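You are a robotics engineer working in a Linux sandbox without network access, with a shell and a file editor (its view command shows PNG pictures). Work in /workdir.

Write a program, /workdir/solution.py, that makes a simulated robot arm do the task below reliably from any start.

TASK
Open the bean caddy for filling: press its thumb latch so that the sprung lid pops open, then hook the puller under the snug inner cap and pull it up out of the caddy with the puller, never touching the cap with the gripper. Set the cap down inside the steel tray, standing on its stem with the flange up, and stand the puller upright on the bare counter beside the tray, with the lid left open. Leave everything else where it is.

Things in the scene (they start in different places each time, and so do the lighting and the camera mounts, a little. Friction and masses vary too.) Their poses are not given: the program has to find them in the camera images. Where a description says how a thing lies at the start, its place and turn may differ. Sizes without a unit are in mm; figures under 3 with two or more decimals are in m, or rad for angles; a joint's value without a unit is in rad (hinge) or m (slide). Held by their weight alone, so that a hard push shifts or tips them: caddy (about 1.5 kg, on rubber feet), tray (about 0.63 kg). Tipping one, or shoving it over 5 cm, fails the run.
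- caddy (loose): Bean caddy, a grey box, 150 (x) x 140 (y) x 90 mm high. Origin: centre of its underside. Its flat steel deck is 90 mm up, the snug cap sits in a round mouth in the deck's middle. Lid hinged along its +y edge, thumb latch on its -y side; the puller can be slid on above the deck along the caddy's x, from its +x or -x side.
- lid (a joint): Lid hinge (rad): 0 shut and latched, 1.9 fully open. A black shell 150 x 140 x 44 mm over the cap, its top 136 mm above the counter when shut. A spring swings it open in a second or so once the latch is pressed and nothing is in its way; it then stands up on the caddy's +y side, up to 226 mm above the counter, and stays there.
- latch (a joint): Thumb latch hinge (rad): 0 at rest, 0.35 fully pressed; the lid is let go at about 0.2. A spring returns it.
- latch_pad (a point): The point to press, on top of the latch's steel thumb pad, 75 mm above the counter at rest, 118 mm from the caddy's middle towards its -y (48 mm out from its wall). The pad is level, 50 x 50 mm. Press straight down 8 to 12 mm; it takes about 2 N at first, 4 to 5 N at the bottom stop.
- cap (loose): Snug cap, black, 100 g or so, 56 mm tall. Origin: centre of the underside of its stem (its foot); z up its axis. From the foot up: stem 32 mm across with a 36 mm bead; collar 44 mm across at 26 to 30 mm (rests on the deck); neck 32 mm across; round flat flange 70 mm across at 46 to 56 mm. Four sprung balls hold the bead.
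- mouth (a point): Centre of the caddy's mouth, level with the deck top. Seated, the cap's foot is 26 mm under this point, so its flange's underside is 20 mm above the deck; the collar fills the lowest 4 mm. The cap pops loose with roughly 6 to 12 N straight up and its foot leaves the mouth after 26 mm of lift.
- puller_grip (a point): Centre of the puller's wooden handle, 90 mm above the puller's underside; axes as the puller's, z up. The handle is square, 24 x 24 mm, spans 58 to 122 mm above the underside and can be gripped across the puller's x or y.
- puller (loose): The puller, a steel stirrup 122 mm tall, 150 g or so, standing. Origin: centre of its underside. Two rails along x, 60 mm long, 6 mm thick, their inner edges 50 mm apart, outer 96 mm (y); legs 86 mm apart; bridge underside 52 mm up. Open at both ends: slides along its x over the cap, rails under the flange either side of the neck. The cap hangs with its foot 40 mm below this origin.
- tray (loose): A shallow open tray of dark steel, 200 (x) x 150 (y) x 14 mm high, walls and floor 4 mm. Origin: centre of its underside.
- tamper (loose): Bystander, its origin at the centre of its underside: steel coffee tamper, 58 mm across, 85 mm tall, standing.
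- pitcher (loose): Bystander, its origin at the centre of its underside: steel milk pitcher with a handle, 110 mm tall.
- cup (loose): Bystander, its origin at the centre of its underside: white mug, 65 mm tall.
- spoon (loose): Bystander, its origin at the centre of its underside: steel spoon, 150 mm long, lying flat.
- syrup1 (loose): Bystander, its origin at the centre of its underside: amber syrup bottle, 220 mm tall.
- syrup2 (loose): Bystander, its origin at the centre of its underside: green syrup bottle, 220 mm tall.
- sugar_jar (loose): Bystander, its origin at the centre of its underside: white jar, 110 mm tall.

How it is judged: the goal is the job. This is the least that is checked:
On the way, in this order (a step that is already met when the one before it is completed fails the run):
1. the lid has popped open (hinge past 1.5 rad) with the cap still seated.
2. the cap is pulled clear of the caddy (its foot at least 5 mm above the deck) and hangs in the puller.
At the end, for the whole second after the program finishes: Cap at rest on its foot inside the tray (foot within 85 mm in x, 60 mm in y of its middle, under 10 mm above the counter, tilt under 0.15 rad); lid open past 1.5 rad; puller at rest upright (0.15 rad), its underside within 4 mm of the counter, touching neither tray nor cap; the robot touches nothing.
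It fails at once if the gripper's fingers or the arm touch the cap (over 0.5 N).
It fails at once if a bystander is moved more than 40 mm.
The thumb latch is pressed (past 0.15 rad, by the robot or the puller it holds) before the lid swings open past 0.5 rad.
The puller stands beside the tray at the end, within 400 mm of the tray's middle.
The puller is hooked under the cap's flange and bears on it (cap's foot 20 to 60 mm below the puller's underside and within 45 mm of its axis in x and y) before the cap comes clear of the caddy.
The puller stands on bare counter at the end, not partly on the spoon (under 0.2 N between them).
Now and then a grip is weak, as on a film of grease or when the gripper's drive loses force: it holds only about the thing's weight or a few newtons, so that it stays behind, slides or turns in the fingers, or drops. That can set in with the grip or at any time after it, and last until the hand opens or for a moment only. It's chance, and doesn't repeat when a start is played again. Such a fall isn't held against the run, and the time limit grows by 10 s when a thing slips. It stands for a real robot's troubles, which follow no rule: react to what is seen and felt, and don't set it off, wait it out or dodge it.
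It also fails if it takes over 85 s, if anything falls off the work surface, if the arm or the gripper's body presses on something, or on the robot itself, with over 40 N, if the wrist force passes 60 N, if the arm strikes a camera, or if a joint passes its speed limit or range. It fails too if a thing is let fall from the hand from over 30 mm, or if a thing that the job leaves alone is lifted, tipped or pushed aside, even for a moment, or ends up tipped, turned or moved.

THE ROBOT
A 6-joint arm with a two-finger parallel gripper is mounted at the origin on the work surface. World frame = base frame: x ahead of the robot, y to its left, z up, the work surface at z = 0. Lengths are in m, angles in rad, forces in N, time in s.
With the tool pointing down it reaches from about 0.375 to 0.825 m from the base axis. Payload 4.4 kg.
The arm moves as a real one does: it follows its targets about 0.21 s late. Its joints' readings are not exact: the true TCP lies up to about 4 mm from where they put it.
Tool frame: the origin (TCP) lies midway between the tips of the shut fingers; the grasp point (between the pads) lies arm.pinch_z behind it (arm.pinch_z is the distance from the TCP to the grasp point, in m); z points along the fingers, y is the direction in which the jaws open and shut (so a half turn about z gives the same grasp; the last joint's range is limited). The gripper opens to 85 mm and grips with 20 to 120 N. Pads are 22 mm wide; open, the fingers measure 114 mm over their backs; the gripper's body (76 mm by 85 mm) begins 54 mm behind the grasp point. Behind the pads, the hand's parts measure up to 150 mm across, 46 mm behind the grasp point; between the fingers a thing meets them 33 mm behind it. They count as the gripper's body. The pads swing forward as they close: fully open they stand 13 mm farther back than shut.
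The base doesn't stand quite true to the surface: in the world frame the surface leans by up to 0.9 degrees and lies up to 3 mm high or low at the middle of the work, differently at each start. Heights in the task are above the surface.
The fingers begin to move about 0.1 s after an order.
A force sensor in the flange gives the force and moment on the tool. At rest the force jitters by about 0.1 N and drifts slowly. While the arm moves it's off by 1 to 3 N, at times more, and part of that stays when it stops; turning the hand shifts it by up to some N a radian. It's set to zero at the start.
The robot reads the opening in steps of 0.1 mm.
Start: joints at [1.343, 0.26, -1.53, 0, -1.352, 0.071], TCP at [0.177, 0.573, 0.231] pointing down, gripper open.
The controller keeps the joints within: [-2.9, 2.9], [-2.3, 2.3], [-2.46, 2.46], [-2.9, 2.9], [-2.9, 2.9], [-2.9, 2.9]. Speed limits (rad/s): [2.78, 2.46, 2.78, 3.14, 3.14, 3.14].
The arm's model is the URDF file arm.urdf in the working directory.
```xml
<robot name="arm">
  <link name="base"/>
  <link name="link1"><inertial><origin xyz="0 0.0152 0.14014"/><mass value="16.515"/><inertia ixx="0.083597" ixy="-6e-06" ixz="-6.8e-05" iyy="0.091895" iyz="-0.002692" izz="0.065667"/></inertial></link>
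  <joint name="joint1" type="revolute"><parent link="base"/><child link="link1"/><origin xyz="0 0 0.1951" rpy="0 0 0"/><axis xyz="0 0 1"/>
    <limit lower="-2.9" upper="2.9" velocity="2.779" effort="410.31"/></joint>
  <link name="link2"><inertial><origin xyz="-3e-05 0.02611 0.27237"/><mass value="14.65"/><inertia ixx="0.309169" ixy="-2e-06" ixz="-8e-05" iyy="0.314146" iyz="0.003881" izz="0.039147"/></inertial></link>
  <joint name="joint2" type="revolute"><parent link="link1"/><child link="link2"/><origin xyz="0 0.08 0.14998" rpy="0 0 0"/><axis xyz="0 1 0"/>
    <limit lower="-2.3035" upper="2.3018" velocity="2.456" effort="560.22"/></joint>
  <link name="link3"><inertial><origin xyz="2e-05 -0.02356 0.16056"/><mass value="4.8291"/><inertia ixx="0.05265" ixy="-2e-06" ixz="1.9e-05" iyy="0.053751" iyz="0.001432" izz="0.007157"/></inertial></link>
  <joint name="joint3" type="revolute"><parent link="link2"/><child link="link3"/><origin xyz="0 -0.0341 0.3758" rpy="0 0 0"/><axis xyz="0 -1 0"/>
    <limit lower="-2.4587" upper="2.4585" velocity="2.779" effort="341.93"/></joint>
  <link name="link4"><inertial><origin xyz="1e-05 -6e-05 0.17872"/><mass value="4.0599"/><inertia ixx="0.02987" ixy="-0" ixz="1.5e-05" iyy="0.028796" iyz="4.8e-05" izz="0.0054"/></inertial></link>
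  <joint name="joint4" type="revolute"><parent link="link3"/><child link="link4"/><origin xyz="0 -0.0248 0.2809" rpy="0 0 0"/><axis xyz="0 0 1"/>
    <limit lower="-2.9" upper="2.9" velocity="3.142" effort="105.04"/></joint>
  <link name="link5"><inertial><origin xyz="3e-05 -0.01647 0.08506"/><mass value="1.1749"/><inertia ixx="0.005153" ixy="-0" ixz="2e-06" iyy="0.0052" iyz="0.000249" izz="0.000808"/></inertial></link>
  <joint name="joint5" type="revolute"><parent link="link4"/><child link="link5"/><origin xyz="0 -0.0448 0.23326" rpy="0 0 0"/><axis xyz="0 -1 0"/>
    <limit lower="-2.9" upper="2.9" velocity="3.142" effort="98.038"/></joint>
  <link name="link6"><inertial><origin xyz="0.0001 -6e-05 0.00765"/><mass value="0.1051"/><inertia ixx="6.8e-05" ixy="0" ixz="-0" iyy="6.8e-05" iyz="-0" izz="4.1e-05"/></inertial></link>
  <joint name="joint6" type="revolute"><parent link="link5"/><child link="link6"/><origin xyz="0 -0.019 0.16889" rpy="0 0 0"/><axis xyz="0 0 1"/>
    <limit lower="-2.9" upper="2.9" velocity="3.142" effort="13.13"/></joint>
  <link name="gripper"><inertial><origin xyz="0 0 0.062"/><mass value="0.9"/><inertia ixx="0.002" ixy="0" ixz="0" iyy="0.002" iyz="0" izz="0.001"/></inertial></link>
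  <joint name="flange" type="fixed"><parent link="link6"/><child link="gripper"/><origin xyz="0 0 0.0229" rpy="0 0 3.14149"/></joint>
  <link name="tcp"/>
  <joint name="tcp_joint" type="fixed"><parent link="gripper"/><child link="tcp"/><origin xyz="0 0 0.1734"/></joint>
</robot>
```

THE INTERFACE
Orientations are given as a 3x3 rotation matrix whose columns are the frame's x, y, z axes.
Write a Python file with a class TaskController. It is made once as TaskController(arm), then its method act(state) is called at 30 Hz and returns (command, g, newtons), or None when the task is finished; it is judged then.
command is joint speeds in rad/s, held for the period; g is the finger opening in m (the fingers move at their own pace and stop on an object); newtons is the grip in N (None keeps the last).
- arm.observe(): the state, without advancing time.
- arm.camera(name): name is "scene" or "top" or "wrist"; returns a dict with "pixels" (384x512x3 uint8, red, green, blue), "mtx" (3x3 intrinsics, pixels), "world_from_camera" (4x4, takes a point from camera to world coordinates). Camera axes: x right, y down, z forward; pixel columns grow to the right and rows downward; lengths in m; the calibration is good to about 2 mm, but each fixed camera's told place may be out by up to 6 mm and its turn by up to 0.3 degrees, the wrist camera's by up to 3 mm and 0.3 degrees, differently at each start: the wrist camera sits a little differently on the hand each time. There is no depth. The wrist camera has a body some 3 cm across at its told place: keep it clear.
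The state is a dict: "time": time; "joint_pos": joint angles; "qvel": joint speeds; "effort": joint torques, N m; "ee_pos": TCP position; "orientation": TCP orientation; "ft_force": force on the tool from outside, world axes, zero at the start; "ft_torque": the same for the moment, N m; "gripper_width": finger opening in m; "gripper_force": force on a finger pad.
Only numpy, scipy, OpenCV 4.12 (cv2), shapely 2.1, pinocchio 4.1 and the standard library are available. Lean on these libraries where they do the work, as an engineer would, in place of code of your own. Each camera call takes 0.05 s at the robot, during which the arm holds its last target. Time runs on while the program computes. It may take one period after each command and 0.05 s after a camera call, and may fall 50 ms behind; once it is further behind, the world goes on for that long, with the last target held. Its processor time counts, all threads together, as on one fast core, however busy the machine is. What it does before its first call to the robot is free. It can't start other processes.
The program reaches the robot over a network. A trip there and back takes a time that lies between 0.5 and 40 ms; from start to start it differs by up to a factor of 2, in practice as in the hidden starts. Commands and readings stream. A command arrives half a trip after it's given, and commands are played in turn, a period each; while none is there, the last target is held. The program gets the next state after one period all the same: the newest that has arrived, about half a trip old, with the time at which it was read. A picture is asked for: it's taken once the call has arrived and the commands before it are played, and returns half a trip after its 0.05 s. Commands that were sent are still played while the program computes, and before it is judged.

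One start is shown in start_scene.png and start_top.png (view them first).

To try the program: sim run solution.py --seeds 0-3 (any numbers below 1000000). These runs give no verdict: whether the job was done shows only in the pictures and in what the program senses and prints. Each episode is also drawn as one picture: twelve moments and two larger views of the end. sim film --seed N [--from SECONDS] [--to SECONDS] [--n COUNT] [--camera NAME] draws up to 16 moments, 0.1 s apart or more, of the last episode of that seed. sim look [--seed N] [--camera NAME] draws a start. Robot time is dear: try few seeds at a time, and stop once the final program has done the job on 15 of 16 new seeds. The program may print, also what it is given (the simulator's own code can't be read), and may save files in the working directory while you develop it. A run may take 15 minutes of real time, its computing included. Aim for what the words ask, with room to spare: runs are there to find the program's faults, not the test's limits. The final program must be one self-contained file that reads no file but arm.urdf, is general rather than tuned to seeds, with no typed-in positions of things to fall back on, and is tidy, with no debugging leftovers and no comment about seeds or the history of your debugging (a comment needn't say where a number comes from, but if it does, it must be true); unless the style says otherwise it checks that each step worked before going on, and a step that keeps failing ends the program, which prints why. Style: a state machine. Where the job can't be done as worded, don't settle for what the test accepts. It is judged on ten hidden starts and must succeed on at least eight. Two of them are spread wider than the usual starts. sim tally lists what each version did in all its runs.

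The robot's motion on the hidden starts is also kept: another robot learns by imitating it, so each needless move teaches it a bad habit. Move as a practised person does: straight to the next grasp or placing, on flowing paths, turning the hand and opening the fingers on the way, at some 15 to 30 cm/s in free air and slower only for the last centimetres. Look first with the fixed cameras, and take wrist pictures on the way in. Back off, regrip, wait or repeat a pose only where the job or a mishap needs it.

View /workdir/start_scene.png

View /workdir/start_top.png

```bash
cd /workdir; ls -la; sim --help; sim run --help; sim look --help; sim film --help; nproc; python3 -V; cat arm.urdf | head -5
```

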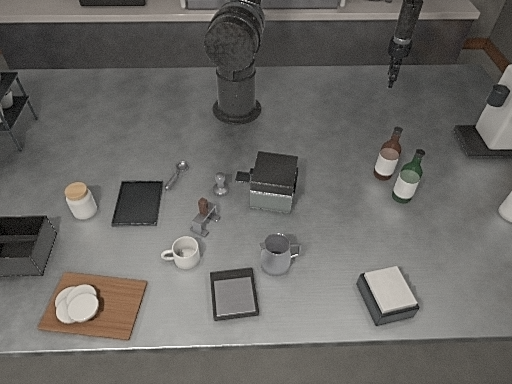

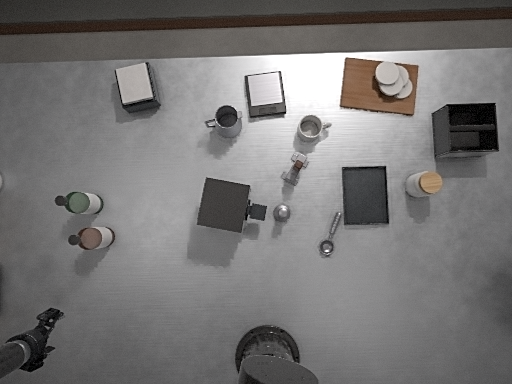

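```text
total 548
drwxr-xr-x  3 agent agent   4096 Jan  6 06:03 .
drwxr-xr-x 23 root  root    4096 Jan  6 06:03 ..
-rw-r--r--  1 agent agent   3039 Jan  1  1970 arm.urdf
drwxr-xr-x  2 agent agent   4096 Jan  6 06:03 pics
-rw-r--r--  1 agent agent 289524 Jan  1  1970 start_scene.png
-rw-r--r--  1 agent agent 250433 Jan  1  1970 start_top.png
usage: sim [-h] {run,look,film,tally} ...

positional arguments:
  {run,look,film,tally}

options:
  -h, --help            show this help message and exit
usage: sim run [-h] [--seeds SEEDS] [--film] program

positional arguments:
  program

options:
  -h, --help     show this help message and exit
  --seeds SEEDS
  --film
usage: sim look [-h] [--seed SEED] [--camera CAMERA]

options:
  -h, --help       show this help message and exit
  --seed SEED
  --camera CAMERA
usage: sim film [-h] [--seed SEED] [--from START] [--to STOP] [--n N]
                [--camera CAMERA]

options:
  -h, --help       show this help message and exit
  --seed SEED
  --from START
  --to STOP
  --n N
  --camera CAMERA
4
Python 3.13.15
<robot name="arm">
  <link name="base"/>
  <link name="link1"><inertial><origin xyz="0 0.0152 0.14014"/><mass value="16.515"/><inertia ixx="0.083597" ixy="-6e-06" ixz="-6.8e-05" iyy="0.091895" iyz="-0.002692" izz="0.065667"/></inertial></link>
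  <joint name="joint1" type="revolute"><parent link="base"/><child link="link1"/><origin xyz="0 0 0.1951" rpy="0 0 0"/><axis xyz="0 0 1"/>
    <limit lower="-2.9" upper="2.9" velocity="2.779" effort="410.31"/></joint>
```

```bash
cd /workdir; for s in 0 1 2; do sim look --seed $s; done; sim look --seed 0 --camera wrist; ls pics; sim tally; python3 -c "import matplotlib" ; python3 -c "import PIL"; pip list 2>/dev/null
```

```text
picture: /workdir/pics/look_1.png
picture: /workdir/pics/look_2.png
picture: /workdir/pics/look_3.png
picture: /workdir/pics/look_4.png
look_1.png
look_2.png
look_3.png
look_4.png
no runs yet
Traceback (most recent call last):
  File "<string>", line 1, in <module>
    import matplotlib
ModuleNotFoundError: No module named 'matplotlib'
```

View /workdir/pics/look_1.png

View /workdir/pics/look_2.png

View /workdir/pics/look_4.png

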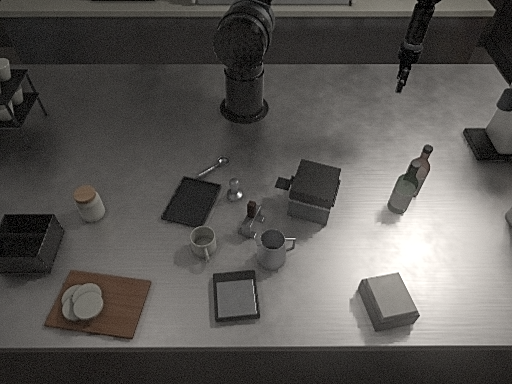

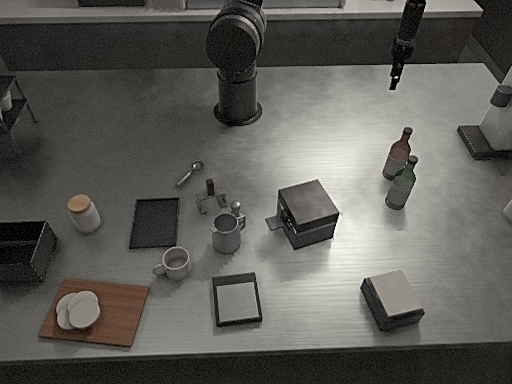

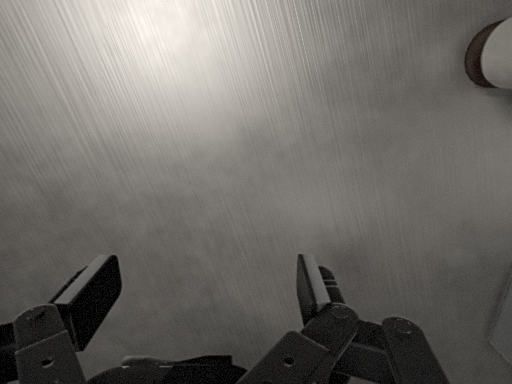

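```bash
cd /workdir; mkdir -p dev data; cat > dev/grab.py <<'E'
import numpy as np, pickle, os, time
class TaskController:
    def __init__(s, arm): s.arm=arm
    def act(s, st):
        d={n:s.arm.camera(n) for n in ("scene","top","wrist")}
        d['state']=st; d['pinch']=s.arm.pinch_z
        n=len([f for f in os.listdir('/workdir/data') if f.startswith('start')])
        pickle.dump(d,open(f'/workdir/data/start{n:03d}.pkl','wb'))
        print(n, [a for a in dir(s.arm) if a[0]!='_'])
        return None
E
time sim run dev/grab.py --seeds 0-1; ls data pics
```

```text
seed 0: ran (1.46 s)
  peaks (forces smoothed over 0.04 s; joint_speed as a share of its limit): {'wrist_N': 0.03, 'joint_speed': 0.0}
  printed:
    0 ['PlanningError', 'camera', 'observe', 'pinch_z']
seed 1: ran (1.46 s)
  peaks (forces smoothed over 0.04 s; joint_speed as a share of its limit): {'wrist_N': 0.03, 'joint_speed': 0.0}
  printed:
    1 ['PlanningError', 'camera', 'observe', 'pinch_z']
2 run
data:
start000.pkl
start001.pkl

pics:
look_1.png
look_2.png
look_3.png
look_4.png

real	0m8.699s
user	0m0.066s
sys	0m0.025s
```

```bash
cd /workdir; sim run dev/grab.py --seeds 2-23 | grep -c ran; ls pics; cat > dev/show.py <<'E'
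import pickle,numpy as np,cv2
np.set_printoptions(precision=4,suppress=True)
D=[pickle.load(open(f'data/start{i:03d}.pkl','rb')) for i in range(24)]
for d in D[:3]:
  for n in ('scene','top','wrist'):
    print(n,d[n]['mtx'],d[n]['world_from_camera'],sep='\n')
  print(d['state'],d['pinch'])
  T=np.eye(4);T[:3,:3]=d['state']['orientation'];T[:3,3]=d['state']['ee_pos']
  print(np.linalg.inv(T)@d['wrist']['world_from_camera'])
for k in range(2):
  ims=[cv2.resize(d['top']['pixels'][70:290,130:430,::-1],None,fx=1.6,fy=1.6,interpolation=cv2.INTER_CUBIC) for d in D[12*k:12*k+12]]
  cv2.imwrite(f'pics/m{k}.png',np.vstack([np.hstack(ims[i*4:i*4+4]) for i in range(3)]))
E
python3 dev/show.py
```

```text
22
look_1.png
look_2.png
look_3.png
look_4.png
scene
[[404.9034   0.     250.6518]
 [  0.     404.9034 190.7689]
 [  0.       0.       1.    ]]
[[ 0.008   0.7583 -0.6518  1.4454]
 [ 0.9999  0.0032  0.016   0.0064]
 [ 0.0142 -0.6519 -0.7582  1.1347]
 [ 0.      0.      0.      1.    ]]
top
[[358.7846   0.     253.712 ]
 [  0.     358.7846 197.3929]
 [  0.       0.       1.    ]]
[[-0.0073 -0.9957  0.0923  0.4482]
 [-1.      0.0079  0.0056  0.0051]
 [-0.0063 -0.0922 -0.9957  1.2205]
 [ 0.      0.      0.      1.    ]]
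wrist
[[305.636    0.     254.2816]
 [  0.     305.636  191.6004]
 [  0.       0.       1.    ]]
[[ 0.9557 -0.2795 -0.0924  0.2225]
 [-0.2944 -0.9066 -0.3025  0.6449]
 [ 0.0007  0.3163 -0.9487  0.3731]
 [ 0.      0.      0.      1.    ]]
{'time': 0.0, 'joint_pos': array([ 1.3432,  0.2605, -1.5304,  0.0001, -1.3517,  0.0713]), 'qvel': array([ 0.0009, -0.0004, -0.0018, -0.0004, -0.0009,  0.0001]), 'effort': array([  0.0193, -56.7863,  46.5989,  -1.3241,  -0.0157,   0.0027]), 'ee_pos': array([0.1765, 0.5731, 0.2307]), 'orientation': array([[ 0.2944,  0.9557, -0.0003],
       [ 0.9557, -0.2944, -0.001 ],
       [-0.0011, -0.    , -1.    ]]), 'ft_force': array([0., 0., 0.]), 'ft_torque': array([-0.    , -0.0006,  0.0004]), 'gripper_force': 0.0, 'gripper_width': 0.085384} 0.0187
[[ 0.     -0.949  -0.3153  0.082 ]
 [ 1.     -0.0002  0.0007  0.0228]
 [-0.0007 -0.3153  0.949  -0.1425]
 [ 0.      0.      0.      1.    ]]
scene
[[404.9034   0.     250.6518]
 [  0.     404.9034 190.7689]
 [  0.       0.       1.    ]]
[[ 0.0392  0.7401 -0.6713  1.4615]
 [ 0.9992 -0.0251  0.0308 -0.0046]
 [ 0.0059 -0.672  -0.7405  1.0825]
 [ 0.      0.      0.      1.    ]]
top
[[358.7846   0.     253.712 ]
 [  0.     358.7846 197.3929]
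 [  0.       0.       1.    ]]
[[-0.0201 -0.9958  0.0897  0.4458]
 [-0.9998  0.0202 -0.0001  0.0269]
 [-0.0017 -0.0897 -0.996   1.2402]
 [ 0.      0.      0.      1.    ]]
wrist
[[305.636    0.     254.2816]
 [  0.     305.636  191.6004]
 [  0.       0.       1.    ]]
[[ 0.9557 -0.2795 -0.0924  0.2225]
 [-0.2944 -0.9066 -0.3025  0.6449]
 [ 0.0007  0.3163 -0.9487  0.3731]
 [ 0.      0.      0.      1.    ]]
{'time': 0.0, 'joint_pos': array([ 1.3432,  0.2605, -1.5304,  0.0001, -1.3517,  0.0713]), 'qvel': array([-0.0002,  0.0002, -0.0014, -0.0002,  0.0016,  0.0013]), 'effort': array([ -0.7501, -72.0577,  36.0797,  -1.3582,   0.0276,   0.0062]), 'ee_pos': array([0.1765, 0.5731, 0.2307]), 'orientation': array([[ 0.2944,  0.9557, -0.0003],
       [ 0.9557, -0.2944, -0.001 ],
       [-0.0011,  0.    , -1.    ]]), 'ft_force': array([0., 0., 0.]), 'ft_torque': array([0.0075, 0.005 , 0.0028]), 'gripper_force': 0.0, 'gripper_width': 0.085384} 0.0187
[[ 0.     -0.949  -0.3153  0.082 ]
 [ 1.     -0.0002  0.0007  0.0228]
 [-0.0007 -0.3153  0.949  -0.1425]
 [ 0.      0.      0.      1.    ]]
scene
[[404.9034   0.     250.6518]
 [  0.     404.9034 190.7689]
 [  0.       0.       1.    ]]
[[ 0.0088  0.7571 -0.6532  1.4615]
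 [ 1.     -0.009   0.003   0.0104]
 [-0.0035 -0.6532 -0.7572  1.1198]
 [ 0.      0.      0.      1.    ]]
top
[[358.7846   0.     253.712 ]
 [  0.     358.7846 197.3929]
 [  0.       0.       1.    ]]
[[ 0.0145 -0.9949  0.1002  0.4386]
 [-0.9998 -0.016  -0.0143  0.0299]
 [ 0.0158 -0.1    -0.9949  1.2435]
 [ 0.      0.      0.      1.    ]]
wrist
[[305.636    0.     254.2816]
 [  0.     305.636  191.6004]
 [  0.       0.       1.    ]]
[[ 0.9557 -0.2795 -0.0924  0.2225]
 [-0.2944 -0.9066 -0.3025  0.6449]
 [ 0.0007  0.3163 -0.9487  0.3731]
 [ 0.      0.      0.      1.    ]]
{'time': 0.0, 'joint_pos': array([ 1.3432,  0.2605, -1.5304,  0.0001, -1.3517,  0.0713]), 'qvel': array([-0.0005, -0.0007,  0.0005,  0.0004,  0.0013, -0.0013]), 'effort': array([  0.1958, -56.9751,  46.5588,  -1.3157,  -0.0269,  -0.0048]), 'ee_pos': array([0.1765, 0.5731, 0.2307]), 'orientation': array([[ 0.2944,  0.9557, -0.0003],
       [ 0.9557, -0.2944, -0.001 ],
       [-0.0011, -0.    , -1.    ]]), 'ft_force': array([0., 0., 0.]), 'ft_torque': array([-0.0001,  0.0011,  0.0008]), 'gripper_force': 0.0, 'gripper_width': 0.085384} 0.0187
[[ 0.     -0.949  -0.3153  0.082 ]
 [ 1.     -0.0002  0.0007  0.0228]
 [-0.0007 -0.3153  0.949  -0.1425]
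 [ 0.      0.      0.      1.    ]]
```

View /workdir/pics/m0.png

View /workdir/pics/m1.png

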